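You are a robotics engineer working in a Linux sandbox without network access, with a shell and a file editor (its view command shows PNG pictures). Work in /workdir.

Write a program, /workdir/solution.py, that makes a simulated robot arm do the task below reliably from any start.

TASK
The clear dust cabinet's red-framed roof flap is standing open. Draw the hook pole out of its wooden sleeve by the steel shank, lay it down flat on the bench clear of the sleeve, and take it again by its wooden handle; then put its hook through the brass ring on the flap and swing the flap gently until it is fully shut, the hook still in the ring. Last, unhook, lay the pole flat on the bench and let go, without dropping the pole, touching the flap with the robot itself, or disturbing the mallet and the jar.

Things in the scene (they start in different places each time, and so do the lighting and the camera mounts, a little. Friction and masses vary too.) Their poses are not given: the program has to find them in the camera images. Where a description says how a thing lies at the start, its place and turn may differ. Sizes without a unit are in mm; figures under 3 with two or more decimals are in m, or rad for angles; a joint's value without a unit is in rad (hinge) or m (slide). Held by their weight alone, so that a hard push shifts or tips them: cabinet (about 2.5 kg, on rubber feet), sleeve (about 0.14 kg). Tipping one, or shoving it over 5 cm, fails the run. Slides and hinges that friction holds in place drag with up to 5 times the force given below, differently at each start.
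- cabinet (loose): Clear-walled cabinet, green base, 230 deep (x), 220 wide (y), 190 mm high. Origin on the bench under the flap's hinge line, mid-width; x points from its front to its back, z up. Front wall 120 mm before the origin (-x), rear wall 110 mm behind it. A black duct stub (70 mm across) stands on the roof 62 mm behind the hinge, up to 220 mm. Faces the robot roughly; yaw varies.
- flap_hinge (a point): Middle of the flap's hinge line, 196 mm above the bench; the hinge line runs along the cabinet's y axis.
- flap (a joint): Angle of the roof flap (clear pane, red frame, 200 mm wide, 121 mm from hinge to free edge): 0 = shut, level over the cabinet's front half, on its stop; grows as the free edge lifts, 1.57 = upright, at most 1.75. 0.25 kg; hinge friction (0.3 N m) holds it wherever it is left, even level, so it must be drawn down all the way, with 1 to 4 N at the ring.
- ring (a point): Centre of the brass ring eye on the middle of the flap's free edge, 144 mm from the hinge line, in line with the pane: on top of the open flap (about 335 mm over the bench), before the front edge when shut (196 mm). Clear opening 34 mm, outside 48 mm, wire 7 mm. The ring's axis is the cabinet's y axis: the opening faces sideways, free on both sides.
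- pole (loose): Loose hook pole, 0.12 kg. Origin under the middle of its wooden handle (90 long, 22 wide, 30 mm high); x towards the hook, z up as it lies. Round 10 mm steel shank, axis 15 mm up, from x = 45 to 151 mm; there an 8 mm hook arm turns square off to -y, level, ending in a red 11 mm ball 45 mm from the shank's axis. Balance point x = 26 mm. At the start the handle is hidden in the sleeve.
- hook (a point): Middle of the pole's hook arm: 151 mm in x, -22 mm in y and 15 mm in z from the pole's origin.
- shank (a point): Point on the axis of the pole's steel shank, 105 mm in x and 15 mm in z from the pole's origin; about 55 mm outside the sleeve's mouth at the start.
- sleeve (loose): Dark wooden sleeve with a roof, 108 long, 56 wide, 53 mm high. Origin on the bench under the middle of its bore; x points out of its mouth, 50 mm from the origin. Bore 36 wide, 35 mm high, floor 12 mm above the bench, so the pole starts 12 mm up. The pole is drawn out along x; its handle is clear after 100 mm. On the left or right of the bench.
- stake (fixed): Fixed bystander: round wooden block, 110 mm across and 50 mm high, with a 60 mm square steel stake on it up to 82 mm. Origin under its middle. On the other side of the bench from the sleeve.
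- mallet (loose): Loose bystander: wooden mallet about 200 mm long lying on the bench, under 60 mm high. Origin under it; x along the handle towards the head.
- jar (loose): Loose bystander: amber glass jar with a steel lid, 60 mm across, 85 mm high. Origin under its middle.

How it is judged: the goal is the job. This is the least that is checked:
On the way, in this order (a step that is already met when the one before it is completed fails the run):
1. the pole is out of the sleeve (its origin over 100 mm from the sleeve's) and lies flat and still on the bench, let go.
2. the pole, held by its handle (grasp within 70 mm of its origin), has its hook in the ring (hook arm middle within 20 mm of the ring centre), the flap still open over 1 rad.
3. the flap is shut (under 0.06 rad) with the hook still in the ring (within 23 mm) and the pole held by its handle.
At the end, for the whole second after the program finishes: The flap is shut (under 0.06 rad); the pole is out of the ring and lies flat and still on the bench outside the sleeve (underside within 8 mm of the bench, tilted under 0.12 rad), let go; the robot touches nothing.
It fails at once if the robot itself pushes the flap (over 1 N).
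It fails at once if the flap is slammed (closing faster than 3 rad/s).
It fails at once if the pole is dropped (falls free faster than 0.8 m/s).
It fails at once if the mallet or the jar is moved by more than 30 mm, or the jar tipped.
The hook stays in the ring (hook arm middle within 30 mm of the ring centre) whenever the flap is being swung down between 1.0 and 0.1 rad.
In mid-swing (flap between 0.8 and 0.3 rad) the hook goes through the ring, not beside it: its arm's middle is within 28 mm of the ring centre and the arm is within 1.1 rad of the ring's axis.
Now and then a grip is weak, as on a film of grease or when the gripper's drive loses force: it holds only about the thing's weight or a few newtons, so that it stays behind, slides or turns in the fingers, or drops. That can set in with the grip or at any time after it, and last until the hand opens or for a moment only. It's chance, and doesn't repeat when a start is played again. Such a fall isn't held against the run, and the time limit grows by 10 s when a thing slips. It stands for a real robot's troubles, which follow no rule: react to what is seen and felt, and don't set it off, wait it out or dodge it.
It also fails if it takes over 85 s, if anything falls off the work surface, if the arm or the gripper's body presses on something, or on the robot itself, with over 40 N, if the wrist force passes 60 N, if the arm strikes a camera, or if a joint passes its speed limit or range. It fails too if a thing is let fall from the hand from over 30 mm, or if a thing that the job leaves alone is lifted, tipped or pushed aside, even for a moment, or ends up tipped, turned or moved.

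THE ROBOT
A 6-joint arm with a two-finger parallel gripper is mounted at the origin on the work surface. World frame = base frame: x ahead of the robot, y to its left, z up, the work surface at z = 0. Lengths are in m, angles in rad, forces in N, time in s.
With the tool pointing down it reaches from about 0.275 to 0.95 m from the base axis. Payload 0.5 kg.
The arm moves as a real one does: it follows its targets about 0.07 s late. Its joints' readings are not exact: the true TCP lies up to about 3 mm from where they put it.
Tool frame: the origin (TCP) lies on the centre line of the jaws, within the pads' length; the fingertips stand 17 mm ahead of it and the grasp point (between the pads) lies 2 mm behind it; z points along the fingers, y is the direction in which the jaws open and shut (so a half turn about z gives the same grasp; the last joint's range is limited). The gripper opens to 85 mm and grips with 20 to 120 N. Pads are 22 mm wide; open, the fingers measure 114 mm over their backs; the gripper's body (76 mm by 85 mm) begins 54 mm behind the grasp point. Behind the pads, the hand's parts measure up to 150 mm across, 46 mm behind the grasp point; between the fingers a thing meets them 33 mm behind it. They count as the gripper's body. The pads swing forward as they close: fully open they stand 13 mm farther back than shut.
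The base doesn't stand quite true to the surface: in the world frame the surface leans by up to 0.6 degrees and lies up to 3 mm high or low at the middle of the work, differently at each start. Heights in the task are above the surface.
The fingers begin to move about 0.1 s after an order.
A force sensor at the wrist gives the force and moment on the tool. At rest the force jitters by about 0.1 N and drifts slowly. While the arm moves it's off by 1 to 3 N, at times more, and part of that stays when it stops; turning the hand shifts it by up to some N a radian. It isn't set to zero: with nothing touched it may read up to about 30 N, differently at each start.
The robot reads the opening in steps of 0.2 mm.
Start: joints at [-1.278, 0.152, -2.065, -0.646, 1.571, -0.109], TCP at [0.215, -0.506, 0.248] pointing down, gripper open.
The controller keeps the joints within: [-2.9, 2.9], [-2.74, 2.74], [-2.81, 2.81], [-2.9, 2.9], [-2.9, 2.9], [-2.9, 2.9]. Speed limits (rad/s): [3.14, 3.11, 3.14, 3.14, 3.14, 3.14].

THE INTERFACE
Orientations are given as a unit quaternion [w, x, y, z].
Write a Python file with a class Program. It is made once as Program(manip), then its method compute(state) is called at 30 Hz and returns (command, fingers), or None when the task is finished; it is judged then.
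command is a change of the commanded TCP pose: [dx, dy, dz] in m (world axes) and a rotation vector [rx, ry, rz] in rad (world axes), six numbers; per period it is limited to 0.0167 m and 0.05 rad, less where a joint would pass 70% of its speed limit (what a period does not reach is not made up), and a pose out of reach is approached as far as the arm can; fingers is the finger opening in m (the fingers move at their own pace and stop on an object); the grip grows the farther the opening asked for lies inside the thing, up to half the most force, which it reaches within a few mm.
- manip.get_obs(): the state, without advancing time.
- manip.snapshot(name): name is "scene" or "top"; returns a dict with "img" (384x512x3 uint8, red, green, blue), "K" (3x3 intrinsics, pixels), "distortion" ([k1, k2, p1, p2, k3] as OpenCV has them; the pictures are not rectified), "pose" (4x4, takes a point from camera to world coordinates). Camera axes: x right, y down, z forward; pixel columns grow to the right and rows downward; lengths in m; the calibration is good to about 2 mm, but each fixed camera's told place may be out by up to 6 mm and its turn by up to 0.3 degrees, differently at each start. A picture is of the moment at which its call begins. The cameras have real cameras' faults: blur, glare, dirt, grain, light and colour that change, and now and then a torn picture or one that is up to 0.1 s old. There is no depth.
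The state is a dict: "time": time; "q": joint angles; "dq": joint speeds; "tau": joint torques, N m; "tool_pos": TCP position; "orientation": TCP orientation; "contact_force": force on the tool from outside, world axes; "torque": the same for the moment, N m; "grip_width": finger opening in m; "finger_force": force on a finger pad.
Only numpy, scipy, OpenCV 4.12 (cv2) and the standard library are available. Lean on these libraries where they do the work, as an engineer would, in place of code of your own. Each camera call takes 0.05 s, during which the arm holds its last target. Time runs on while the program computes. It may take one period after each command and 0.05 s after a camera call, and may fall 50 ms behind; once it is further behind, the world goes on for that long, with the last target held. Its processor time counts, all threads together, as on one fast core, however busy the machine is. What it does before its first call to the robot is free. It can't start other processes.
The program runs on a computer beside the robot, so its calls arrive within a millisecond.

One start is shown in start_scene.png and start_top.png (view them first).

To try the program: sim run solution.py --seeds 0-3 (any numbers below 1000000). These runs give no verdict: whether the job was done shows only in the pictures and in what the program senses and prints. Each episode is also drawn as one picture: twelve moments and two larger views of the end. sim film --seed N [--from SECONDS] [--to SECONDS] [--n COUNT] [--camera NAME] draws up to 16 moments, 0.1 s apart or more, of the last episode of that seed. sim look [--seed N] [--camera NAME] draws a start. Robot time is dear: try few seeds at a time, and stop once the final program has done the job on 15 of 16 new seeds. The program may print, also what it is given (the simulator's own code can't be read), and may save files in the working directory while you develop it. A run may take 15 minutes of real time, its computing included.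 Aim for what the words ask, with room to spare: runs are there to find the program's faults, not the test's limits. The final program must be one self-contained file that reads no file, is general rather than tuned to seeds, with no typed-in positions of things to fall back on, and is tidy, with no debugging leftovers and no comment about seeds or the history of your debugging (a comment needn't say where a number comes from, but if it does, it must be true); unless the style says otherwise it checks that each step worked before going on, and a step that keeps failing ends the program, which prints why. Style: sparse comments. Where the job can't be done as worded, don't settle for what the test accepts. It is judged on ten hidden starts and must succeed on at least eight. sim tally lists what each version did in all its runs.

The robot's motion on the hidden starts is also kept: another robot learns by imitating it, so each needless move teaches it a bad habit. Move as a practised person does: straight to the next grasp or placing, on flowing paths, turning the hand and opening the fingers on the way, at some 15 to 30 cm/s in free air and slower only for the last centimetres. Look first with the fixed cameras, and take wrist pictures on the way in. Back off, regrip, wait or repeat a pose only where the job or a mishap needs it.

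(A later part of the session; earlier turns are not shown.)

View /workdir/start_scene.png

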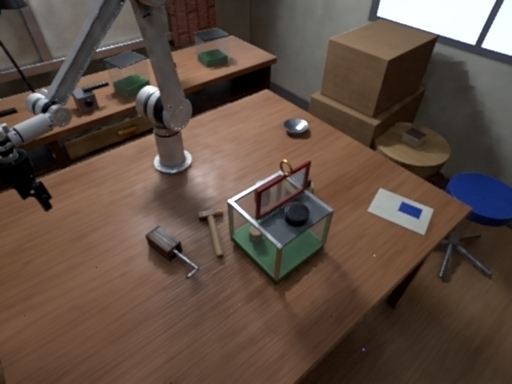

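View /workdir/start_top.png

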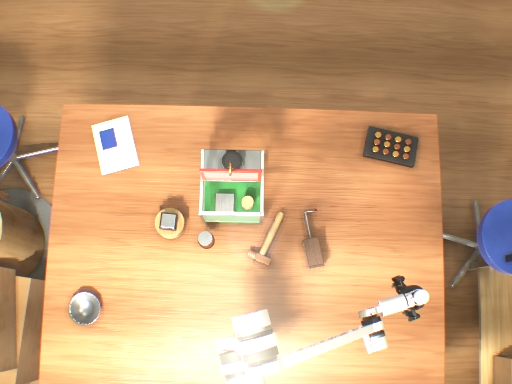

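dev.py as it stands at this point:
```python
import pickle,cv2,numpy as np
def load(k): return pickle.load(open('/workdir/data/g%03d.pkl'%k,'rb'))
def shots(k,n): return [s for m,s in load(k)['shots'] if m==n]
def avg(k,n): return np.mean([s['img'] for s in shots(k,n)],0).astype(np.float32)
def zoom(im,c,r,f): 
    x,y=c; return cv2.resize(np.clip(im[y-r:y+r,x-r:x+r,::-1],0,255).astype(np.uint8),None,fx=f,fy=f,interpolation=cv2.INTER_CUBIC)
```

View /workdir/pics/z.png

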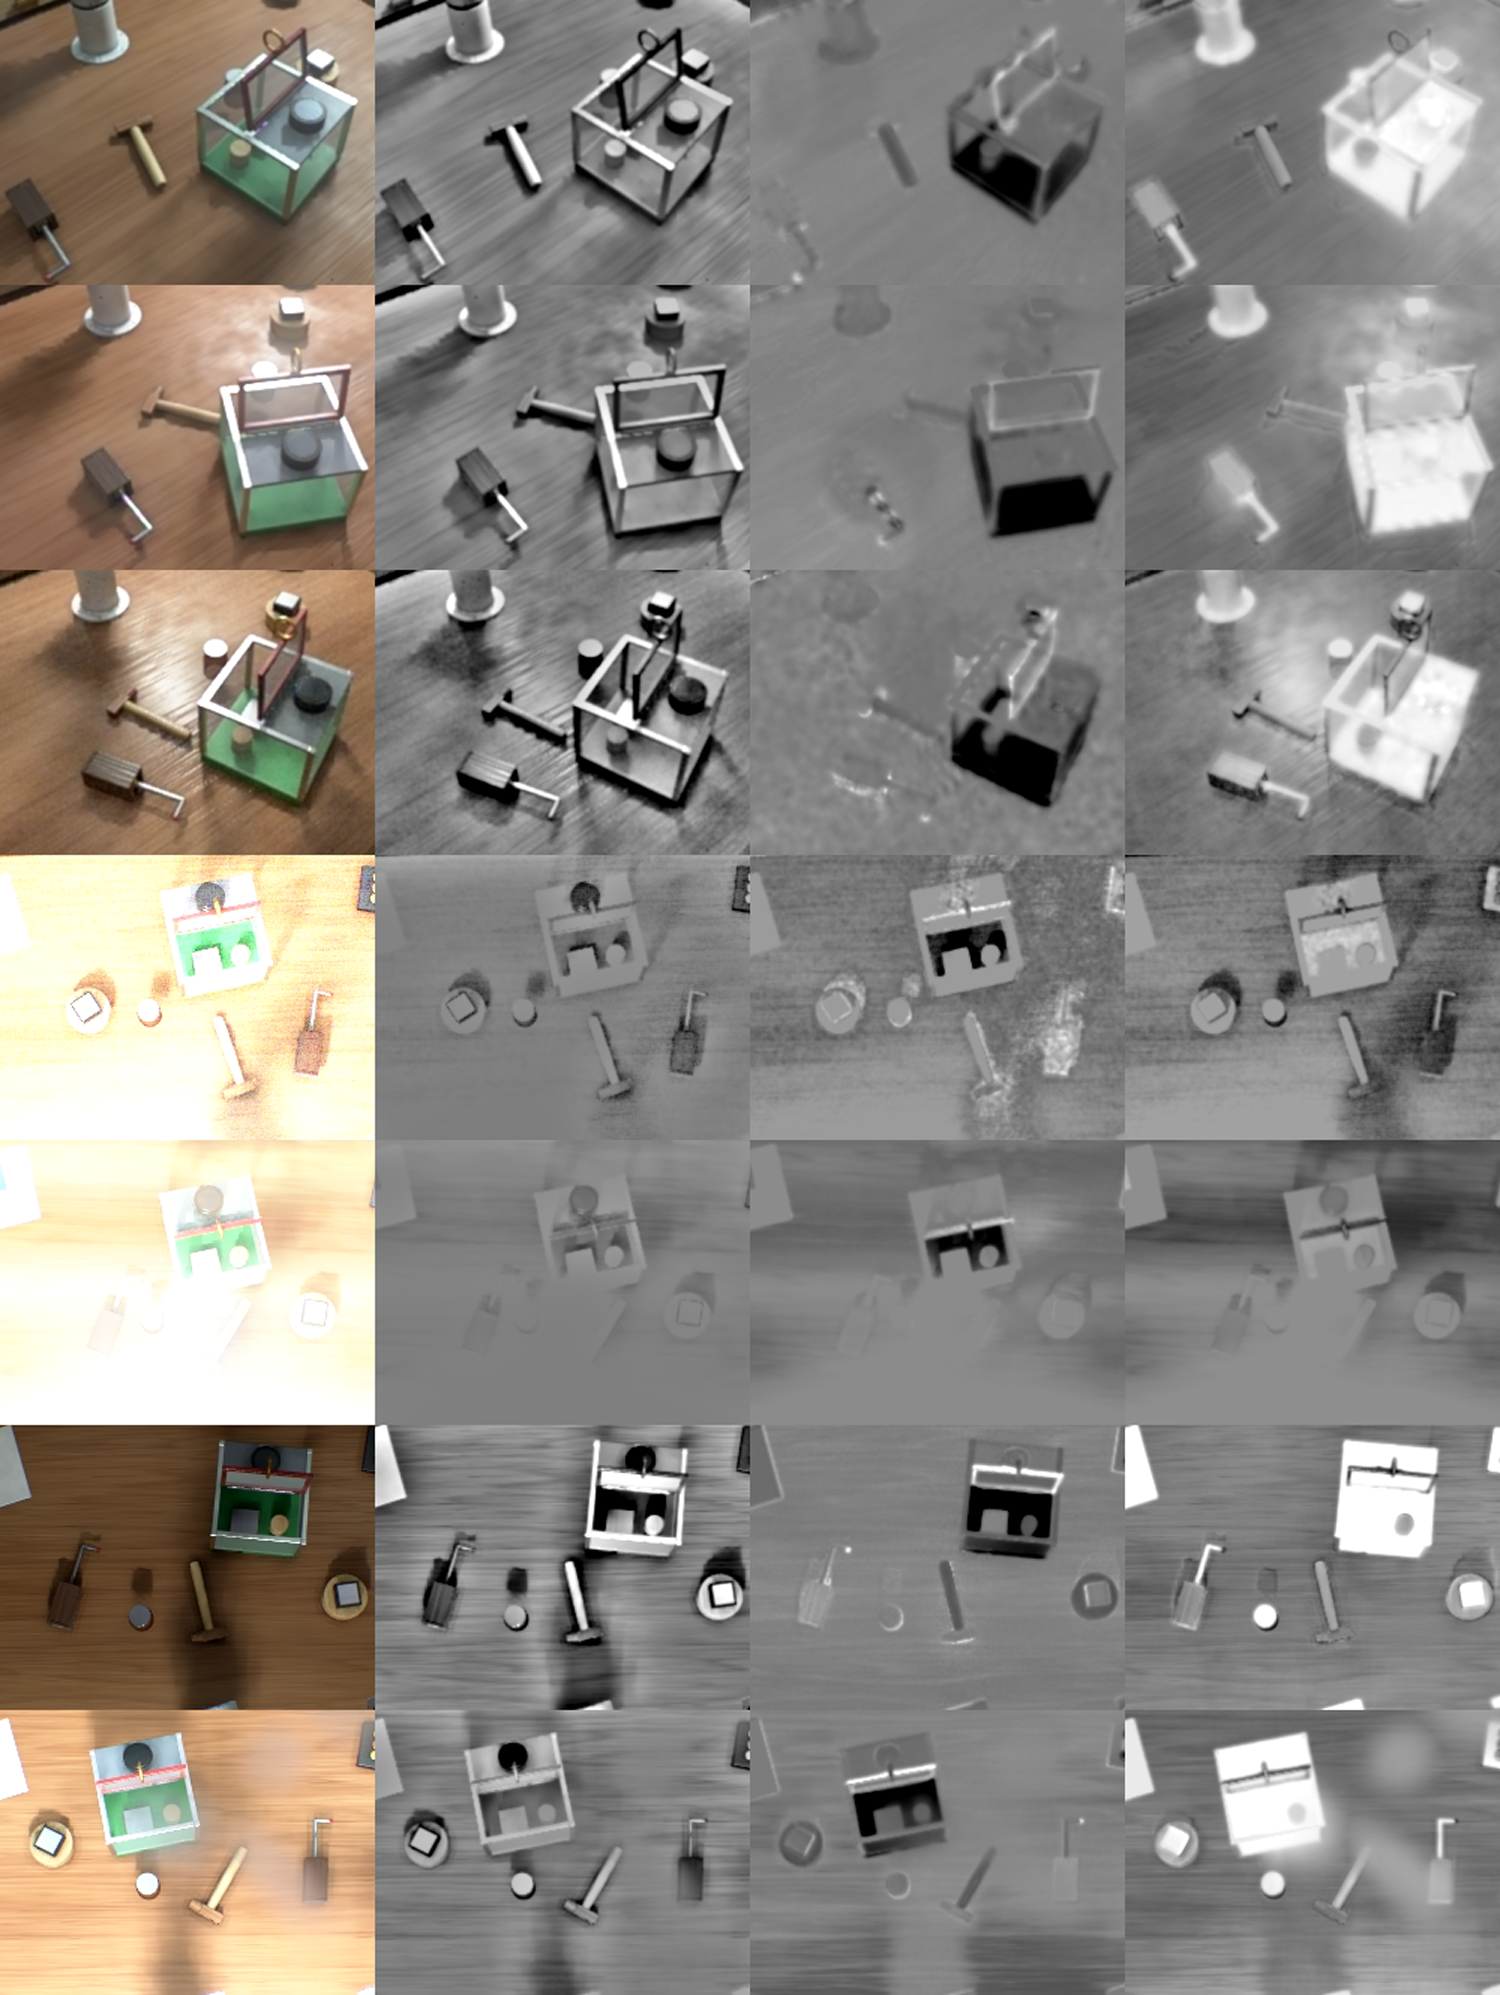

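```bash
cd /workdir; cat > vis.py <<'E'
import cv2
import numpy as np
from scipy.optimize import least_squares

cv2.setNumThreads(1)

# ---------------------------------------------------------------- geometry

HINGE_Z, RING_R = 0.196, 0.144
HOOK = np.array([0.151, -0.022, 0.015])
SLEEVE_FLOOR = 0.012


def rot(v):
    return cv2.Rodrigues(np.asarray(v, float))[0]


def rotvec(R):
    return Rotation.from_matrix(R).as_rotvec()


def frame(p=(0, 0, 0), r=(0, 0, 0)):
    T = np.eye(4)
    T[:3, :3], T[:3, 3] = rot(r), p
    return T


def flat(x, y, yaw, z=0.0):
    return frame((x, y, z), (0, 0, yaw))


def hinged(angle):
    """Flap frame in the cabinet's frame; the pane extends along its -x."""
    return frame((0, 0, HINGE_Z), (0, angle, 0))


def apply(T, p):
    return np.asarray(p) @ T[:3, :3].T + T[:3, 3]


def heading(T):
    return np.arctan2(T[1, 0], T[0, 0])


# ---------------------------------------------------------------- edge models
# A model has one row per edge point: position (3), tangent (3), outward offset
# (1) and the colour mix that is higher inside the edge than outside.

STEEL, RED, DARK, GREEN, BRIGHT, BRASS = range(6)
MIXES = np.array([[0.5, 0, 1], [-0.5, 1, 0], [-1, 0, 0], [0, -1, 0], [1, 0, 0], [0, -0.5, -1]], np.float32)


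def edge(a, b, mix, radius=0.0, step=0.012):
    a, b = np.array(a, float), np.array(b, float)
    length = np.linalg.norm(b - a)
    n = max(1, round(length / step))
    s = (np.arange(n)[:, None] + 0.5) / n
    return np.c_[a + s * (b - a), np.tile([*(b - a) / length, radius, mix], (n, 1))]


def bar(a, b, mix, radius, step=0.012):
    return np.r_[edge(a, b, mix, radius, step), edge(b, a, mix, radius, step)]


def outline(x0, x1, y0, y1, z, mix, step=0.012):
    c = [(x0, y0, z), (x1, y0, z), (x1, y1, z), (x0, y1, z)]
    return np.vstack([edge(c[i - 1], c[i], mix, 0, step) for i in range(4)])


def circle(centre, r, mix, n=16):
    a = np.arange(n) * 2 * np.pi / n
    c, s, o = np.cos(a), np.sin(a), np.zeros(n)
    return np.c_[centre + r * np.c_[c, s, o], -s, c, o, o, o + mix]


def ball(centre, r, mix):
    m = circle(np.array(centre), 0, mix, 6)
    m[:, 6] = r
    return m


G = dict(
    railL=bar((-.115, .104, .185), (.105, .104, .185), STEEL, .0065, .02),
    railR=bar((-.115, -.104, .185), (.105, -.104, .185), STEEL, .0065, .02),
    railF=bar((-.114, -.1, .185), (-.114, .1, .185), STEEL, .0065, .02),
    rear=edge((.11, -.1, .19), (.11, .1, .19), STEEL, 0, .02),
    duct=circle(np.array([.062, 0, .22]), .035, DARK),
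    free=bar((-.115, -.095, 0), (-.115, .095, 0), RED, .006),
    sideL=bar((-.11, .094, 0), (-.012, .094, 0), RED, .006),
    sideR=bar((-.11, -.094, 0), (-.012, -.094, 0), RED, .006),
    low=bar((-.008, -.09, 0), (-.008, .09, 0), RED, .005, .02),
    shank=bar((.06, 0, .015), (.148, 0, .015), STEEL, .005, .008),
    arm=bar((.151, -.004, .015), (.151, -.038, .015), STEEL, .004, .007),
    ball=ball((.151, -.045, .015), .0055, RED),
    sleeve=outline(-.058, .05, -.028, .028, .053, DARK),
    flange=circle(np.array([0, 0, .006]), .075, STEEL, 32),
    column=bar((0, 0, .04), (0, 0, .11), STEEL, .05),
)


class View:
    """One camera's picture, undistorted, as gradients of the colour mixes."""

    def __init__(self, shots, correction=np.eye(4)):
        self.K = np.array(shots[0]["K"])
        self.told = np.linalg.inv(shots[0]["pose"])
        self.cam = correction @ self.told
        img = np.mean([s["img"] for s in shots], axis=0, dtype=np.float32)
        maps = cv2.initUndistortRectifyMap(self.K, np.array(shots[0]["distortion"]), None, self.K,
                                           img.shape[1::-1], cv2.CV_32FC1)
        self.img = img = cv2.remap(img, *maps, cv2.INTER_CUBIC, borderMode=cv2.BORDER_REPLICATE)
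        r, g, b = cv2.split(cv2.GaussianBlur(img, (0, 0), 0.6))
        light = np.maximum((r + g + b) / 3, 0) + 20
        base = cv2.merge([np.log(light), (r - 2 * g + b) / light, (b - r) / light])
        self.mix = cv2.transform(base, MIXES)

    def project(self, p):
        return p[..., :2] / p[..., 2:] * self.K[0, 0] + self.K[:2, 2]

    def edges(self, model, T):
        """Pixel positions and outward normals of a model, T being model to camera."""
        p = apply(T, model[:, :3])
        u = self.project(p)
        t = self.project(p + 1e-3 * model[:, 3:6] @ T[:3, :3].T) - u
        n = np.c_[-t[:, 1], t[:, 0]] / (np.hypot(*t.T)[:, None] + 1e-9)
        half = model[:, 6] * self.K[0, 0] / p[:, 2]
        return u + n * np.where(half > 0, np.hypot(half, 0.6), 0)[:, None], n

    def contrast(self, model, u, n, offsets):
        """Inside minus outside, for each edge point moved by each offset along its normal."""
        s = np.r_[offsets - 0.75, offsets + 0.75]
        px = (u[:, None] + s[:, None] * n[:, None]).astype(np.float32)
        val = cv2.remap(self.mix, px, None, cv2.INTER_LINEAR, borderMode=cv2.BORDER_REPLICATE)
        val = val[np.arange(len(u)), :, model[:, 7].astype(int)]
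        return val[:, :len(offsets)] - val[:, len(offsets):]
E
python3 - <<'E'
import numpy as np, cv2,time
a=np.random.rand(384,512,6).astype(np.float32)
px=np.random.rand(100,30,2).astype(np.float32)*300
t=time.time();print(cv2.remap(a,px,None,cv2.INTER_LINEAR,borderMode=cv2.BORDER_REPLICATE).shape,time.time()-t)
cv2.setNumThreads(1)
for c in (1,2,4):
  im=np.random.rand(190,300,c).astype(np.float32); k=np.random.rand(55,55,c).astype(np.float32)
  t=time.time()
  for i in range(10): cv2.matchTemplate(im,k,cv2.TM_CCORR)
  print(c,(time.time()-t)/10)
im=np.random.rand(190,300).astype(np.float32); acc=np.zeros((140,250),np.float32)
t=time.time()
for i in range(50): acc+=im[i:i+140,i:i+250]
print(time.time()-t)
E
```

```text
(100, 30, 6) 0.0054433345794677734
1 0.0014008760452270507
2 0.005451512336730957
4 0.009971332550048829
0.0006811618804931641
```

```bash
cd /workdir; python3 - <<'E'
s=open('vis.py').read()
s=s.replace("from scipy.optimize import least_squares\n","from scipy.optimize import least_squares\nfrom scipy.spatial.transform import Rotation\n")
s+='''
    def measure(self, model, T, reach):
        """Nearest matching picture edge for each model point: pixel, normal, weight 0..1."""
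        u, n = self.edges(model, T)
        offsets = np.arange(-8, 8.1, 0.5)
        c = self.contrast(model, u, n, offsets)
        noise = 2.5 * np.quantile(np.abs(c), 0.35) + 0.004
        near = np.where(np.abs(offsets) <= reach, c * np.exp(-0.5 * (offsets / reach) ** 2), -9)
        i, k = np.arange(len(u)), near.argmax(1)
        k += np.where(c[i, k + 1] > c[i, k], 1, np.where(c[i, k - 1] > c[i, k], -1, 0))
        a, b, d = c[i, k - 1], c[i, k], c[i, k + 1]
        shift = offsets[k] + np.clip(0.25 * (a - d) / np.minimum(a - 2 * b + d, -1e-6), -0.25, 0.25)
        weight = np.maximum(b, 0) ** 2 / (b ** 2 + (2 * noise) ** 2) * (b >= np.maximum(a, d))
        return shift, u, n, weight

    def score(self, model, pose):
        """Share of the model's edges that the picture bears out."""
        shift, _, _, weight = self.measure(model, self.cam @ pose, 1.5)
        return float(np.mean(weight * np.exp(-0.5 * shift ** 2)))

    def search(self, model, z, box, yaws, count, cell=0.004):
        """Best (x, y, yaw) places of a model, matched in the picture's plan view at height z."""
        pad = int(np.abs(np.hypot(*model[:, :2].T)).max() / cell) + 4
        nx, ny = int((box[1] - box[0]) / cell) + 1, int((box[3] - box[2]) / cell) + 1
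        gx, gy = (np.mgrid[-pad:nx + pad, -pad:ny + pad] * cell).astype(np.float32)
        grid = np.dstack([gx + box[0], gy + box[2], np.full_like(gx, z)])
        px = self.project(cv2.transform(grid, self.cam[:3])).astype(np.float32)
        plan = cv2.remap(self.mix, px, None, cv2.INTER_LINEAR, borderMode=cv2.BORDER_REPLICATE)
        maps = {}
        for mix in np.unique(model[:, 7]).astype(int):
            dy, dx = (cv2.Sobel(np.ascontiguousarray(plan[..., mix]), cv2.CV_32F, *o) for o in ((1, 0), (0, 1)))
            size = cv2.magnitude(dx, dy)
            size = cv2.magnitude(size, 1.5 * cv2.blur(size, (31, 31)) + 0.01)
            dx, dy = cv2.GaussianBlur(dx / size, (0, 0), 0.6), cv2.GaussianBlur(dy / size, (0, 0), 0.6)
            maps[mix] = [dx * np.float32(np.cos(a)) + dy * np.float32(np.sin(a)) for a in np.arange(16) * np.pi / 8]
        best, turn = np.full((nx, ny), -np.inf, np.float32), np.zeros((nx, ny), np.float32)
        for yaw in yaws:
            R = rot((0, 0, yaw))[:2, :2]
            inward = model[:, [4, 3]] * (-1, 1) @ R.T
            at = model[:, :2] @ R.T - inward * np.where(model[:, 6:7] > 0, np.maximum(model[:, 6:7], 1.3 * cell), 0)
            bins = np.round(np.arctan2(inward[:, 1], inward[:, 0]) * 8 / np.pi).astype(int) % 16
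            total = np.zeros((nx, ny), np.float32)
            for (i, j), b, mix in zip(np.round(at / cell).astype(int) + pad, bins, model[:, 7].astype(int)):
                total += maps[mix][b][i:i + nx, j:j + ny]
            turn[total > best] = yaw
            best = np.maximum(best, total)
        i, j = np.nonzero(best == cv2.dilate(best, np.ones((9, 9))))
        return [(box[0] + i[k] * cell, box[2] + j[k] * cell, float(turn[i[k], j[k]]))
                for k in np.argsort(-best[i, j])[:count]]


def fit(items, place, prior, sigma, reaches=(4, 2.5, 1.5), start=None):
    """Adjust parameters until the models lie on the pictures' edges.

    items are (view, model) pairs; place(x) gives each one's model-to-camera transform."""
    prior, sigma = np.array(prior, float), np.array(sigma, float)
    z = np.zeros(len(prior)) if start is None else (start - prior) / sigma
    for reach in reaches:
        found = []
        for (view, model), T in zip(items, place(prior + z * sigma)):
            shift, _, n, weight = view.measure(model, T, reach)
            goal = view.project(apply(T, model[:, :3])) + shift[:, None] * n
            found.append((goal, n, weight / (1 + (2 * shift / reach) ** 2)))

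        def residual(z):
            r = [w * ((view.project(apply(T, model[:, :3])) - goal) * n).sum(1)
                 for (view, model), T, (goal, n, w) in zip(items, place(prior + z * sigma), found)]
            return np.concatenate(r + [z])

        z = least_squares(residual, z, method="lm", max_nfev=2).x
    return prior + z * sigma
'''
open('vis.py','w').write(s)
E
cat > t1.py <<'E'
from dev import *
import vis,time,sys
from vis import *
cat=lambda *k: np.vstack([G[x] for x in k])
BODYK=('railL','railR','railF','rear','duct'); FLAPK=('free','sideL','sideR','low'); POLEK=('shank','arm','ball')
BODY,FLAP,POLE,SLEEVE,BASE=cat(*BODYK),cat(*FLAPK),cat(*POLEK),G['sleeve'],cat('flange','column')
def survey(k):
    views=[View(shots(k,n)) for n in ('scene','top')]
    sc,top=views
    green=cv2.GaussianBlur(top.mix[...,GREEN],(0,0),8)
    cands=top.search(BODY,.19,(.45,1.0,-.35,.35),np.arange(-1.2,1.21,.06),3)
    res=[]
    for c in cands:
        x=fit([(top,BODY)],lambda x:[top.cam@flat(*x)],c,[.02,.02,.1],(3,2))
        res.append((top.score(BODY,flat(*x)),x))
    res.sort(key=lambda r:-r[0]); cs=[r[0] for r in res]; c=res[0][1]
    angs=np.arange(.9,1.8,.04)
    ang=angs[np.argmax([top.score(FLAP,flat(*c)@hinged(a)) for a in angs])]
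    both=np.vstack([POLE,SLEEVE])
    cands=top.search(both,.04,(.2,.85,-.6,.6),np.arange(-np.pi,np.pi,.08),4)
    res=[]
    for s in cands:
        x=fit([(top,POLE),(top,SLEEVE)],lambda x:[top.cam@flat(*x,.012),top.cam@flat(*x)],s,[.02,.02,.1],(3,2))
        res.append(((top.score(POLE,flat(*x,.012))+top.score(SLEEVE,flat(*x)))/2,x))
    res.sort(key=lambda r:-r[0]); ss=[r[0] for r in res]; s=res[0][1]
    # scene shift
    def poses(x):
        cams=[frame(x[0:3],x[3:6])@sc.told,frame(x[6:9],x[9:12])@top.told]
        B=frame((.55,0,x[12]),(x[13],x[14],0))@frame((-.55,0,0))
        C=B@flat(*x[15:18]);F=C@hinged(x[18]);S=B@flat(*x[19:22]);P=S@flat(*x[22:25],.012)
        return cams,C,F,S,P
    def place(x):
        cams,C,F,S,P=poses(x)
        return [c@T for c in cams for T in (C,F,S,P)]+([cams[0]] if USEBASE else [])
    items=[(v,m) for v in views for m in (BODY,FLAP,SLEEVE,POLE)]+([(sc,BASE)] if USEBASE else [])
    x0=np.r_[np.zeros(15),c,ang,s,0,0,0]
    sig=np.r_[([.003]*3+[.0025]*3)*2,.0017,.005,.005,.03,.03,.1,.2,.03,.03,.1,.002,.002,.02]
    x=fit(items,place,x0,sig,(5,4,2.5,1.5))
    return views,x,poses(x),cs,ss
USEBASE=len(sys.argv)>1
if __name__=='__main__':
  np.set_printoptions(precision=3,suppress=True,linewidth=200)
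  stat={};tiles=[]
  for k in range(56):
    t=time.time();views,x,(cams,C,F,S,P),cs,ss=survey(k);t=time.time()-t
    print(k,'%.2f'%t,x[15:],np.array(cs),np.array(ss))
    row=[]
    for vi,v in enumerate(views):
        im=cv2.resize(np.clip(v.img,0,255).astype(np.uint8)[...,::-1],None,fx=3,fy=3,interpolation=cv2.INTER_CUBIC)
        for keys,T in ((BODYK,C),(FLAPK,F),(POLEK,P),(('sleeve',),S),(('flange','column'),np.eye(4))):
            for g in keys:
                sh,u,n,w=v.measure(G[g],cams[vi]@T,2.5 if T is not None else 4)
                stat.setdefault((vi,g),[]).append((sh,w))
                for p in u: cv2.circle(im,tuple(np.round((p*3+1)*8).astype(int)),6,(255,255,0),-1,shift=3)
        cv2.imwrite('pics/o_%d_%d.png'%(k,vi),im)
  for key,v in stat.items():
    sh=np.array([a for a,b in v]);w=np.array([b for a,b in v])
    m=(sh*w).sum(0)/(w.sum(0)+1e-9); h=len(m)//2
    print(key,'w %.2f'%w.mean(),'halves %.2f %.2f'%(m[:h].mean(),m[h:].mean()),np.round(m,1) if key[1] in('flange','duct','sleeve') else '')
E
OMP_NUM_THREADS=1 OPENBLAS_NUM_THREADS=1 python3 t1.py
```

```text
0 0.33 [ 0.727  0.06   0.257  1.594  0.498  0.309 -0.356  0.    -0.    -0.   ] [0.67  0.349 0.311] [0.507 0.334 0.305 0.255]
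1 0.28 [ 0.616  0.085  0.19   1.372  0.406 -0.382  0.008 -0.     0.001  0.001] [0.674 0.412 0.333] [0.603 0.485 0.376 0.245]
2 0.36 [ 0.733 -0.032 -0.496  1.504  0.365  0.418  0.379 -0.001  0.001 -0.   ] [0.619 0.36  0.312] [0.586 0.403 0.384 0.262]
3 0.33 [ 0.715 -0.074 -0.329  1.287  0.475  0.189 -0.38  -0.001  0.001  0.001] [0.515 0.404 0.28 ] [0.596 0.477 0.33  0.255]
4 0.28 [ 0.654  0.014  0.295  1.295  0.393  0.206  0.122 -0.     0.    -0.001] [0.6   0.436 0.303] [0.651 0.443 0.278 0.258]
5 0.40 [ 0.678 -0.027 -0.403  1.506  0.439 -0.293  0.226 -0.001 -0.    -0.001] [0.617 0.336 0.321] [0.464 0.336 0.231 0.215]
6 0.40 [ 0.716 -0.014  0.337  1.669  0.367 -0.371  0.309 -0.     0.001  0.001] [0.579 0.39  0.352] [0.588 0.287 0.282 0.25 ]
7 0.38 [ 0.697 -0.056 -0.023  1.397  0.43  -0.358 -0.358 -0.002 -0.    -0.   ] [0.656 0.459 0.435] [0.586 0.369 0.28  0.261]
8 0.38 [ 0.628  0.046  0.093  1.627  0.486  0.404 -0.446 -0.     0.    -0.   ] [0.734 0.418 0.376] [0.576 0.457 0.431 0.244]
9 0.39 [ 0.679 -0.06   0.164  1.582  0.394 -0.282 -0.193 -0.     0.001  0.004] [0.446 0.214 0.21 ] [0.517 0.219 0.187 0.179]
10 0.39 [ 0.63  -0.036  0.238  1.31   0.735 -0.598  1.444 -0.     0.     0.001] [0.503 0.355 0.289] [0.323 0.274 0.231 0.186]
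11 0.32 [ 0.694  0.031 -0.467  1.41   0.485 -0.266  0.078 -0.001  0.001 -0.   ] [0.588 0.339 0.262] [0.558 0.54  0.278 0.267]
12 0.30 [ 0.71  -0.129 -0.313  1.486  0.443  0.286 -0.407 -0.     0.001  0.004] [0.599 0.233 0.186] [0.51  0.309 0.27  0.235]
13 0.30 [ 0.743 -0.033 -0.143  1.291  0.465  0.209  0.161 -0.    -0.    -0.001] [0.704 0.456 0.299] [0.487 0.327 0.284 0.212]
14 0.29 [ 0.657  0.063  0.402  1.52   0.53  -0.252  0.52  -0.001 -0.     0.003] [0.633 0.329 0.26 ] [0.448 0.355 0.233 0.192]
15 0.26 [ 0.673 -0.021 -0.672  1.515  0.349  0.302 -0.259 -0.001  0.001  0.001] [0.566 0.347 0.233] [0.61  0.377 0.323 0.303]
16 0.26 [ 0.656 -0.018  0.005  1.523  0.339 -0.279 -0.056  0.     0.001  0.001] [0.656 0.415 0.364] [0.501 0.35  0.321 0.287]
17 0.26 [ 0.646  0.014 -0.059  1.656  0.384 -0.228  0.032  0.    -0.    -0.001] [0.485 0.277 0.26 ] [0.487 0.306 0.305 0.257]
18 0.36 [ 0.631  0.151 -0.06   1.375  0.356 -0.363 -0.029 -0.001  0.001  0.002] [0.629 0.332 0.307] [0.582 0.465 0.398 0.249]
19 0.28 [ 0.677 -0.012  0.121  1.325  0.365 -0.21   0.265 -0.    -0.001 -0.001] [0.574 0.419 0.346] [0.576 0.428 0.299 0.203]
20 0.29 [ 0.617 -0.123 -0.023  1.451  0.403 -0.396 -0.179 -0.001  0.    -0.003] [0.687 0.382 0.297] [0.593 0.369 0.367 0.29 ]
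21 0.37 [ 0.741  0.034 -0.259  1.522  0.521  0.234  0.204  0.     0.     0.001] [0.682 0.405 0.351] [0.704 0.528 0.314 0.218]
22 0.33 [ 0.651  0.024  0.023  1.534  0.507 -0.224  0.418 -0.001  0.     0.001] [0.689 0.407 0.388] [0.567 0.342 0.32  0.251]
23 0.28 [ 0.652 -0.001 -0.202  1.425  0.341 -0.318 -0.269 -0.001 -0.    -0.005] [0.582 0.355 0.206] [0.62  0.435 0.38  0.276]
24 0.26 [ 0.638  0.063  0.116  1.492  0.352  0.284 -0.212 -0.     0.     0.   ] [0.76  0.379 0.345] [0.657 0.389 0.361 0.297]
25 0.29 [ 0.592 -0.048  0.18   1.267  0.456  0.367  0.094 -0.001  0.    -0.001] [0.624 0.352 0.321] [0.458 0.273 0.23  0.189]
26 0.39 [ 0.638 -0.041 -0.26   1.634  0.435 -0.366  0.166 -0.002  0.    -0.002] [0.667 0.417 0.35 ] [0.57  0.4   0.396 0.337]
27 0.40 [ 0.714 -0.092 -0.295  1.602  0.404 -0.309 -0.384 -0.001 -0.001 -0.004] [0.636 0.372 0.319] [0.618 0.395 0.356 0.313]
28 0.39 [ 0.66  -0.051 -0.213  1.566  0.367  0.272 -0.016 -0.001  0.     0.001] [0.692 0.47  0.39 ] [0.626 0.391 0.368 0.332]
29 0.40 [ 0.593  0.02   0.294  1.323  0.371  0.305  0.057 -0.001  0.     0.002] [0.725 0.433 0.408] [0.575 0.443 0.4   0.255]
30 0.40 [ 0.719  0.022 -0.504  1.276  0.378  0.258 -0.094  0.    -0.    -0.001] [0.625 0.357 0.269] [0.475 0.439 0.301 0.251]
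31 0.37 [ 0.646  0.046  0.375  1.524  0.503 -0.261  0.167 -0.    -0.     0.002] [0.578 0.342 0.326] [0.501 0.456 0.334 0.263]
32 0.39 [ 0.648  0.046 -0.227  1.536  0.413  0.376 -0.139 -0.001  0.001 -0.003] [0.712 0.425 0.378] [0.549 0.401 0.399 0.225]
33 0.35 [ 0.648  0.127  0.097  1.512  0.366  0.32   0.134 -0.001  0.001  0.001] [0.738 0.462 0.408] [0.522 0.488 0.446 0.272]
34 0.28 [ 0.71  -0.025 -0.053  1.458  0.488 -0.317  0.084 -0.001  0.    -0.001] [0.778 0.501 0.488] [0.58  0.358 0.301 0.288]
35 0.29 [ 0.614 -0.062  0.375  1.29   0.41  -0.379  0.044 -0.001 -0.002 -0.002] [0.547 0.278 0.267] [0.501 0.358 0.195 0.173]
36 0.30 [ 0.684 -0.089 -0.421  1.551  0.401 -0.246 -0.176 -0.001  0.     0.003] [0.67  0.365 0.233] [0.606 0.388 0.253 0.217]
37 0.30 [ 0.682 -0.01   0.085  1.4    0.511  0.332 -0.604 -0.    -0.    -0.002] [0.507 0.393 0.289] [0.585 0.351 0.214 0.171]
38 0.28 [ 0.691 -0.111  0.134  1.634  0.379 -0.421 -0.182 -0.001 -0.    -0.001] [0.545 0.365 0.309] [0.448 0.38  0.366 0.334]
39 0.28 [ 0.664  0.105  0.191  1.493  0.465 -0.316 -0.041 -0.001  0.001  0.004] [0.65  0.406 0.362] [0.597 0.423 0.279 0.258]
40 0.30 [ 0.702  0.008 -0.112  1.597  0.39  -0.251  0.243 -0.    -0.001 -0.001] [0.743 0.444 0.384] [0.611 0.348 0.289 0.239]
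41 0.28 [ 0.69  -0.03  -0.469  1.539  0.412 -0.319 -0.13  -0.001 -0.     0.   ] [0.495 0.268 0.258] [0.592 0.43  0.36  0.292]
42 0.31 [ 0.697  0.071  0.443  1.303  0.42  -0.39  -0.117 -0.001  0.001  0.002] [0.57  0.331 0.21 ] [0.462 0.431 0.35  0.343]
43 0.33 [ 0.719 -0.056 -0.139  1.501  0.382 -0.248 -0.432 -0.001 -0.     0.001] [0.763 0.47  0.345] [0.635 0.388 0.328 0.254]
44 0.32 [ 0.656 -0.105  0.484  1.332  0.366  0.343  0.25  -0.001  0.001  0.003] [0.555 0.26  0.259] [0.633 0.413 0.241 0.209]
45 0.30 [ 0.702 -0.11  -0.025  1.467  0.512  0.248 -0.032 -0.    -0.     0.001] [0.696 0.449 0.301] [0.557 0.489 0.478 0.29 ]
46 0.29 [ 0.664 -0.163 -0.107  1.643  0.423  0.316 -0.27  -0.001  0.001  0.001] [0.799 0.478 0.391] [0.486 0.343 0.32  0.213]
47 0.29 [ 0.623  0.075 -0.326  1.656  0.426 -0.336 -0.116 -0.001 -0.    -0.   ] [0.526 0.345 0.298] [0.597 0.397 0.283 0.27 ]
48 0.28 [ 0.633 -0.031 -0.326  1.52   0.406  0.366  0.632 -0.001  0.    -0.005] [0.752 0.419 0.266] [0.42  0.297 0.267 0.253]
49 0.26 [ 0.697  0.059 -0.06   1.549  0.297  0.351 -0.163 -0.     0.001  0.   ] [0.725 0.506 0.397] [0.59  0.364 0.259 0.232]
50 0.27 [ 0.66   0.077  0.07   1.363  0.465 -0.225 -0.285 -0.002  0.001  0.002] [0.745 0.486 0.424] [0.466 0.273 0.247 0.234]
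51 0.26 [ 0.649 -0.017  0.047  1.586  0.424  0.294 -0.055 -0.001  0.     0.002] [0.777 0.464 0.381] [0.471 0.317 0.312 0.292]
52 0.26 [ 0.646 -0.045  0.064  1.492  0.444  0.265 -0.009 -0.     0.     0.002] [0.769 0.505 0.402] [0.572 0.426 0.256 0.219]
53 0.30 [ 0.693 -0.063 -0.292  1.3    0.341  0.418  0.453 -0.002  0.    -0.002] [0.693 0.492 0.346] [0.549 0.398 0.346 0.256]
54 0.39 [ 0.635 -0.11  -0.45   1.322  0.32   0.289  0.413 -0.001  0.001  0.001] [0.485 0.379 0.253] [0.579 0.369 0.285 0.232]
55 0.38 [ 0.691  0.083 -0.269  1.489  0.422  0.271  0.061 -0.002  0.    -0.001] [0.594 0.408 0.333] [0.559 0.297 0.287 0.24 ]
(0, 'railL') w 0.46 halves -0.49 0.22 
(0, 'railR') w 0.57 halves -0.30 0.21 
(0, 'railF') w 0.44 halves -0.32 0.29 
(0, 'rear') w 0.69 halves -0.09 0.02 
(0, 'duct') w 0.43 halves -0.30 -0.39 [ 0.9  0.3 -0.2 -0.5 -0.7 -0.8 -1.  -0.3 -0.2  0.  -0.7 -0.3  0.1 -0.2 -2.4  0.6]
(0, 'free') w 0.59 halves -0.35 -1.33 
(0, 'sideL') w 0.65 halves -0.66 -0.47 
(0, 'sideR') w 0.62 halves -0.51 -0.63 
(0, 'low') w 0.52 halves 0.37 -1.38 
(0, 'shank') w 0.59 halves 0.06 0.18 
(0, 'arm') w 0.47 halves 0.48 -0.38 
(0, 'ball') w 0.41 halves 0.44 -1.03 
(0, 'sleeve') w 0.53 halves 0.35 0.25 [-0.3 -0.2 -0.3 -0.3 -0.4  0.6  0.9  0.6  0.6  0.7  1.1  0.7  0.4  0.9  0.5  0.9  1.3  1.3  1.5 -0.5 -0.2 -0.2 -0.1 -0.2 -0.2 -0.2 -0.2 -0.4]
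(0, 'flange') w 0.66 halves 1.15 1.03 [ 1.   1.1  1.2  1.3  1.3  1.5  1.5  1.6  1.8  1.7  1.8  0.8  0.3  1.3 -0.9  1.3 -0.8  0.7  1.6  1.5  1.5  1.4  1.4  1.3  1.3  1.1  1.   0.8  0.8  0.9  1.   1. ]
(0, 'column') w 0.30 halves -0.13 0.97 
(1, 'railL') w 0.70 halves -0.18 0.14 
(1, 'railR') w 0.69 halves 0.21 -0.27 
(1, 'railF') w 0.61 halves 0.16 -0.39 
(1, 'rear') w 0.89 halves 0.06 -0.03 
(1, 'duct') w 0.82 halves 0.28 0.37 [ 0.5  0.5  0.1 -0.  -0.1  0.1  0.5  0.6  0.3  1.   0.8  0.2 -0.   0.   0.1  0.4]
(1, 'free') w 0.68 halves -0.20 -0.20 
(1, 'sideL') w 0.54 halves -0.51 -0.13 
(1, 'sideR') w 0.58 halves -0.22 -0.31 
(1, 'low') w 0.48 halves 0.33 0.99 
(1, 'shank') w 0.79 halves 0.01 -0.03 
(1, 'arm') w 0.77 halves 0.09 -0.12 
(1, 'ball') w 0.75 halves 0.43 -0.70 
(1, 'sleeve') w 0.60 halves 0.45 1.20 [-0.  -0.1 -0.  -0.1  0.1  0.4  0.7  0.7  0.7  0.8  0.7  0.8  0.8  0.7  0.6  1.4  1.4  1.7  0.8  0.8  1.1  1.1  1.2  1.3  1.3  1.4  1.4  1.1]
(1, 'flange') w 0.36 halves 0.34 -0.21 [-0.7  0.1  0.9  0.7  1.2  0.9 -1.6  0.9  0.5  1.3  1.7  1.   1.4 -0.6 -2.  -0.3 -1.2 -0.8 -1.1 -0.1  0.2 -0.7 -0.8  0.1 -0.2  0.1 -0.1 -0.2  0.9  0.3  0.3 -0.1]
(1, 'column') w 0.08 halves 0.42 0.44
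```

```bash
cd /workdir; python3 - <<'E'
import cv2,numpy as np
r=lambda k,v,x,y:cv2.resize(cv2.imread('pics/o_%d_%d.png'%(k,v))[y:y+560,x:x+720],None,fx=1.4,fy=1.4)
cv2.imwrite('pics/z.png',np.vstack([np.hstack([r(7,0,350,400),r(1,0,350,380)]),np.hstack([r(8,1,300,350),r(15,0,420,360)])]))
E
```

View /workdir/pics/z.png

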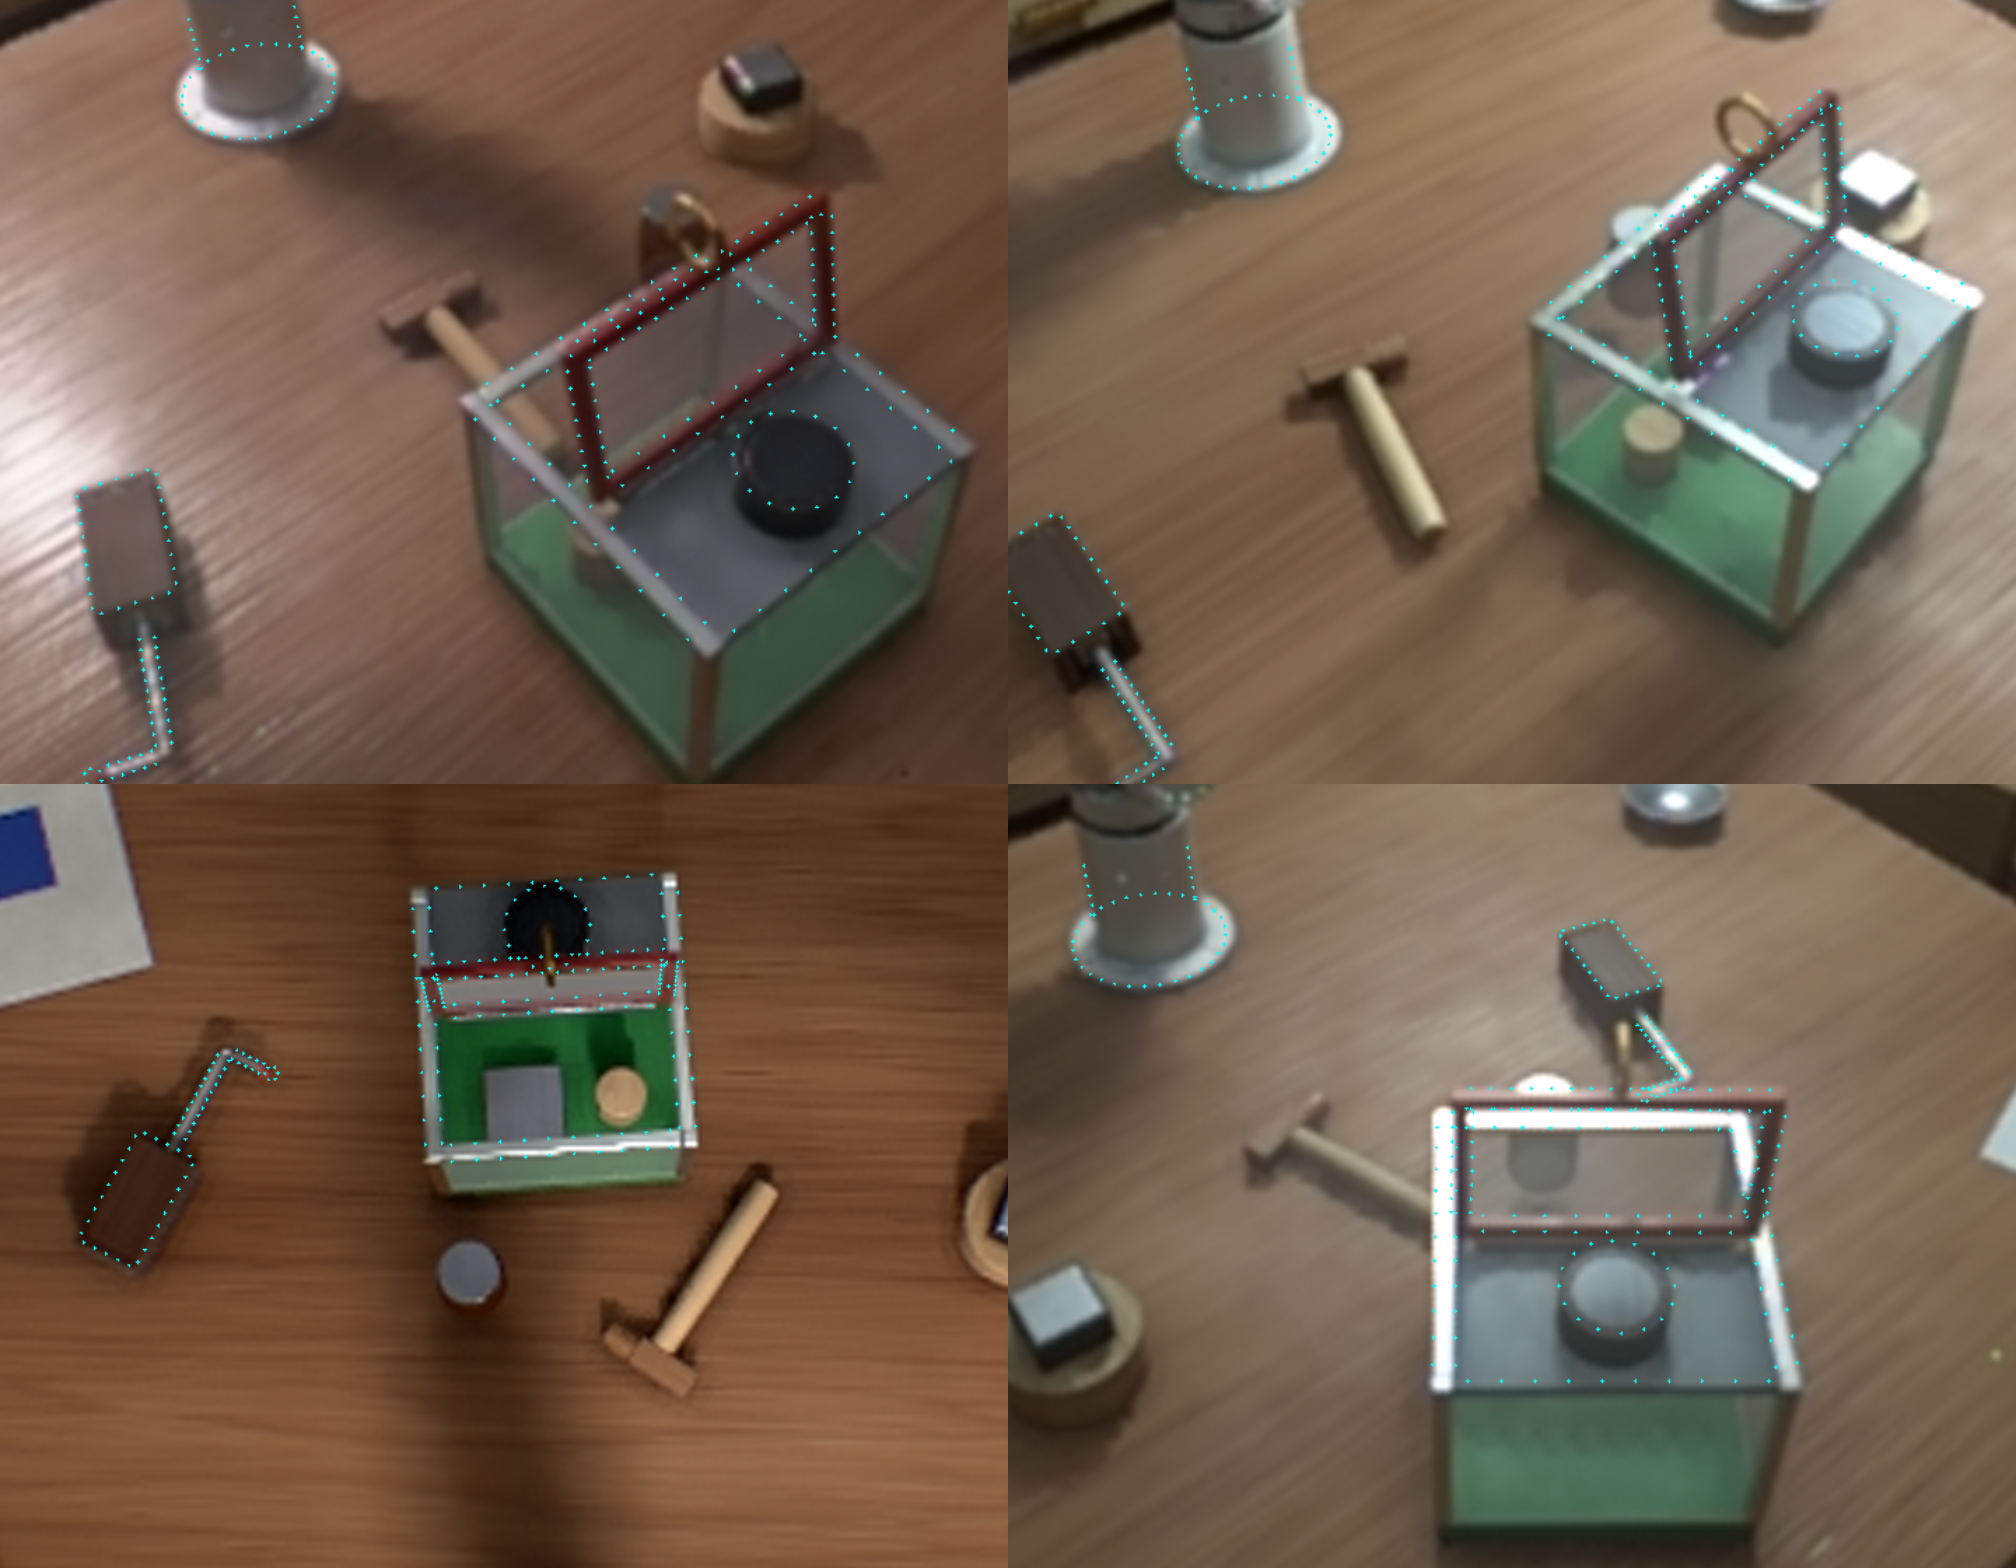

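```bash
cd /workdir; python3 - <<'E'
s=open('vis.py').read()
a=s.index("# A model has"); b=s.index("class View")
s=s[:a]+'''# A model has one row per edge point: position (3), tangent (3), outward offset,
# the colour mix that is higher inside the edge than outside, and the height of
# the wall under the edge (seen from outside, the outline is the wall's foot).

STEEL, RED, DARK, GREEN, BRASS = range(5)
MIXES = np.array([[0.5, 0, 1], [-0.5, 1, 0], [-1, 0, 0], [0, -1, 0], [0, -0.5, -1]], np.float32)


def edge(a, b, n, mix, radius=0.0, wall=0.0):
    a, b = np.array(a, float), np.array(b, float)
    s = (np.arange(n)[:, None] + 0.5) / n
    return np.c_[a + s * (b - a), np.tile([*(b - a) / np.linalg.norm(b - a), radius, mix, wall], (n, 1))]


def bar(a, b, n, mix, radius):
    return np.r_[edge(a, b, n, mix, radius), edge(b, a, n, mix, radius)]


def block(x0, x1, half, z, mix, wall):
    c = np.array([(x0, -half, z), (x1, -half, z), (x1, half, z), (x0, half, z)])
    return np.vstack([edge(c[i - 1], c[i], (4, 9)[i % 2], mix, wall=wall) for i in range(4)])


def circle(centre, r, n, mix, radius=0.0, wall=0.0):
    a = np.arange(n) * 2 * np.pi / n
    c, s, o = np.cos(a), np.sin(a), np.zeros(n)
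    return np.c_[centre + r * np.c_[c, s, o], -s, c, o, np.tile([radius, mix, wall], (n, 1))]


def hoop(centre, r, n, mix, radius):
    """Both edges of a wire ring whose axis is y."""
    outer = circle(0, r, n, mix, radius)[:, [0, 2, 1, 3, 5, 4, 6, 7, 8]]
    outer[:, :3] += centre
    return np.r_[outer, outer * [1, 1, 1, -1, -1, -1, 1, 1, 1]]


D0=dict(ry=104,rz=185,rr=6.5,fx=-114,bx=110,bz=190,dr=35,ex=-116,er=5,sy=95,sr=5,lx=-8,lr=5,fz=0,flr=80,flz=10,cr=51,shr=5,ar=4,ringr=3.5,ringx=-144,slw=28,ballr=5.5)
def geom(D):
  globals().update({'_'+k:v/1000 for k,v in D.items()})
  return dict(
    railL=bar((-.115, _ry, _rz), (.105, _ry, _rz), 11, STEEL, _rr),
    railR=bar((-.115, -_ry, _rz), (.105, -_ry, _rz), 11, STEEL, _rr),
    railF=bar((_fx, -.1, _rz), (_fx, .1, _rz), 10, STEEL, _rr),
    rear=edge((_bx, -.1, _bz), (_bx, .1, _bz), 10, STEEL),
    duct=circle((.062, 0, .22), _dr, 16, DARK, wall=.03),
    free=bar((_ex, -.095, _fz), (_ex, .095, _fz), 16, RED, _er),
    sideL=bar((-.11, _sy, _fz), (-.014, _sy, _fz), 8, RED, _sr),
    sideR=bar((-.11, -_sy, _fz), (-.014, -_sy, _fz), 8, RED, _sr),
    low=bar((_lx, -.09, _fz), (_lx, .09, _fz), 8, RED, _lr),
    ring=hoop((_ringx,0,0),.0205,12,BRASS,_ringr),
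    shank=bar((.06, 0, .015), (.148, 0, .015), 11, STEEL, _shr),
    arm=bar((.151, -.004, .015), (.151, -.038, .015), 6, STEEL, _ar),
    ball=circle((.151, -.045, .015), 0, 6, RED, _ballr),
    sleeve=block(-.058, .05, _slw, .053, DARK, .053),
    flange=circle((0, 0, _flz), _flr, 32, STEEL, wall=_flz)[np.r_[0:10,19:32]],
    column=bar((0, 0, .06), (0, 0, .11), 5, STEEL, _cr),
  )
G=geom(D0)


'''+s[b:]
s=s.replace('''        p = apply(T, model[:, :3])
        u = self.project(p)
''','''        eye = -T[:3, 3] @ T[:3, :3] - model[:, :3]
        facing = eye[:, 0] * model[:, 4] > eye[:, 1] * model[:, 3]
        p = apply(T, model[:, :3] - np.outer(facing * model[:, 8], (0, 0, 1)))
        u = self.project(p)
''')
open('vis.py','w').write(s)
E
sed -i "s/FLAPK=('free','sideL','sideR','low')/FLAPK=('free','sideL','sideR','low','ring')/" t1.py
cat > t2.py <<'E'
import t1,vis
from t1 import *
t1.USEBASE=True
D=dict(D0); keys=list(D)
sig=np.r_[([.003]*3+[.0025]*3)*2,.0017,.005,.005,.03,.03,.1,.2,.03,.03,.1,.002,.002,.02]
def groups(G): 
    c=lambda *k: np.vstack([G[x] for x in k])
    return c(*BODYK),c(*FLAPK),G['sleeve'],c(*POLEK),c('flange','column')
for it in range(4):
    g=groups(geom(D)); t1.BODY,t1.FLAP,t1.SLEEVE,t1.POLE,t1.BASE=g
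    gd=[groups(geom({**D,k:D[k]+.1})) for k in keys]
    H=np.eye(len(keys))*.05;b=np.zeros(len(keys));xs=[]
    for k in range(56):
        if k==10: continue
        views,x,_,_,_=survey(k); xs.append(x)
        def place(x):
            cams=[frame(x[0:3],x[3:6])@views[0].told,frame(x[6:9],x[9:12])@views[1].told]
            B=frame((.55,0,x[12]),(x[13],x[14],0))@frame((-.55,0,0))
            C=B@flat(*x[15:18]);F=C@hinged(x[18]);S=B@flat(*x[19:22]);P=S@flat(*x[22:25],.012)
            return [c@T for c in cams for T in (C,F,S,P)]+[cams[0]]
        it_=[(v,i) for v in views for i in range(4)]+[(views[0],4)]
        ms=[v.measure(g[i],T,1.5) for (v,i),T in zip(it_,place(x))]
        def res(x,g): return np.concatenate([w/(1+(sh/.75)**2)**.5*(((v.edges(g[i],T)[0]-u)*n).sum(1)-sh) for (v,i),T,(sh,u,n,w) in zip(it_,place(x),ms)])
        r=res(x,g)
        A=np.array([(res(x+1e-3*sig*e,g)-r)/1e-3 for e in np.eye(25)]).T
        Bm=np.array([(res(x,q)-r)/.1 for q in gd]).T
        ok=(np.abs(A).max(1)<100)&(np.abs(Bm).max(1)<3); A,Bm,r=A[ok],Bm[ok],r[ok]
        z=x/sig; z[15:22]=0
        N=np.linalg.inv(A.T@A+np.eye(25))
        H+=Bm.T@Bm-Bm.T@A@N@A.T@Bm; b+=Bm.T@r-Bm.T@A@N@(A.T@r+z)
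    d=-np.linalg.solve(H,b)*1.2
    D={k:round(D[k]+d[i],2) for i,k in enumerate(keys)}
    print({k:float(v) for k,v in D.items()}); xs=np.array(xs)
    np.set_printoptions(precision=2,suppress=True,linewidth=200)
    print(' mean',xs.mean(0)[:15]*1000,xs.mean(0)[22:]*1000,'\n std',xs.std(0)[:15]*1000,xs.std(0)[22:]*1000)
E
export OMP_NUM_THREADS=1 OPENBLAS_NUM_THREADS=1; python3 t2.py
```

```text
{'ry': 104.19, 'rz': 187.15, 'rr': 6.44, 'fx': -114.34, 'bx': 109.55, 'bz': 189.28, 'dr': 34.16, 'ex': -114.17, 'er': 4.56, 'sy': 94.24, 'sr': 4.39, 'lx': -5.11, 'lr': 5.33, 'fz': -1.04, 'flr': 79.34, 'flz': 10.23, 'cr': 54.66, 'shr': 5.15, 'ar': 3.99, 'ringr': 4.53, 'ringx': -143.35, 'slw': 27.94, 'ballr': 5.07}
 mean [ 0.29 -1.2   0.31  1.42 -0.07  0.43 -0.01  0.43  0.17 -0.47 -0.1   0.24 -0.38  0.06  0.16] [-0.8   0.19  0.16] 
 std [1.41 1.42 0.87 1.36 1.4  0.59 1.22 1.17 0.48 1.52 1.71 0.46 0.54 1.93 1.1 ] [0.52 0.46 2.08]
{'ry': 104.21, 'rz': 187.69, 'rr': 6.41, 'fx': -114.81, 'bx': 109.22, 'bz': 189.27, 'dr': 33.9, 'ex': -113.49, 'er': 4.19, 'sy': 94.2, 'sr': 4.33, 'lx': -3.47, 'lr': 5.39, 'fz': -1.75, 'flr': 79.3, 'flz': 10.19, 'cr': 57.33, 'shr': 5.16, 'ar': 3.99, 'ringr': 5.01, 'ringx': -143.4, 'slw': 27.92, 'ballr': 4.81}
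 mean [ 0.24 -1.23  0.06  1.22 -0.    0.45 -0.05  0.35  0.01 -0.44 -0.14  0.11 -0.24 -0.46 -0.23] [-0.8   0.19  0.21] 
 std [1.44 1.41 0.85 1.37 1.41 0.56 1.27 1.15 0.47 1.53 1.73 0.47 0.51 1.84 1.02] [0.53 0.45 2.05]
{'ry': 104.22, 'rz': 187.86, 'rr': 6.38, 'fx': -115.05, 'bx': 109.01, 'bz': 189.26, 'dr': 33.8, 'ex': -113.1, 'er': 3.97, 'sy': 94.19, 'sr': 4.33, 'lx': -2.47, 'lr': 5.44, 'fz': -2.12, 'flr': 79.29, 'flz': 10.21, 'cr': 57.56, 'shr': 5.16, 'ar': 4.0, 'ringr': 5.28, 'ringx': -143.52, 'slw': 27.93, 'ballr': 4.65}
 mean [ 0.25 -1.26  0.09  1.2   0.05  0.47 -0.08  0.31  0.02 -0.43 -0.17  0.09 -0.25 -0.55 -0.35] [-0.81  0.19  0.27] 
 std [1.44 1.42 0.83 1.38 1.41 0.56 1.26 1.15 0.47 1.55 1.71 0.48 0.51 1.8  1.  ] [0.53 0.45 2.01]
{'ry': 104.22, 'rz': 187.91, 'rr': 6.37, 'fx': -115.17, 'bx': 108.9, 'bz': 189.26, 'dr': 33.76, 'ex': -112.94, 'er': 3.88, 'sy': 94.19, 'sr': 4.33, 'lx': -1.95, 'lr': 5.46, 'fz': -2.28, 'flr': 79.29, 'flz': 10.22, 'cr': 57.56, 'shr': 5.16, 'ar': 4.01, 'ringr': 5.44, 'ringx': -143.66, 'slw': 27.93, 'ballr': 4.59}
 mean [ 0.25 -1.28  0.11  1.19  0.07  0.45 -0.09  0.28  0.02 -0.41 -0.17  0.09 -0.25 -0.55 -0.42] [-0.8   0.16  0.11] 
 std [1.45 1.41 0.82 1.38 1.4  0.56 1.26 1.16 0.46 1.55 1.7  0.49 0.5  1.78 1.  ] [0.54 0.48 2.22]
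```

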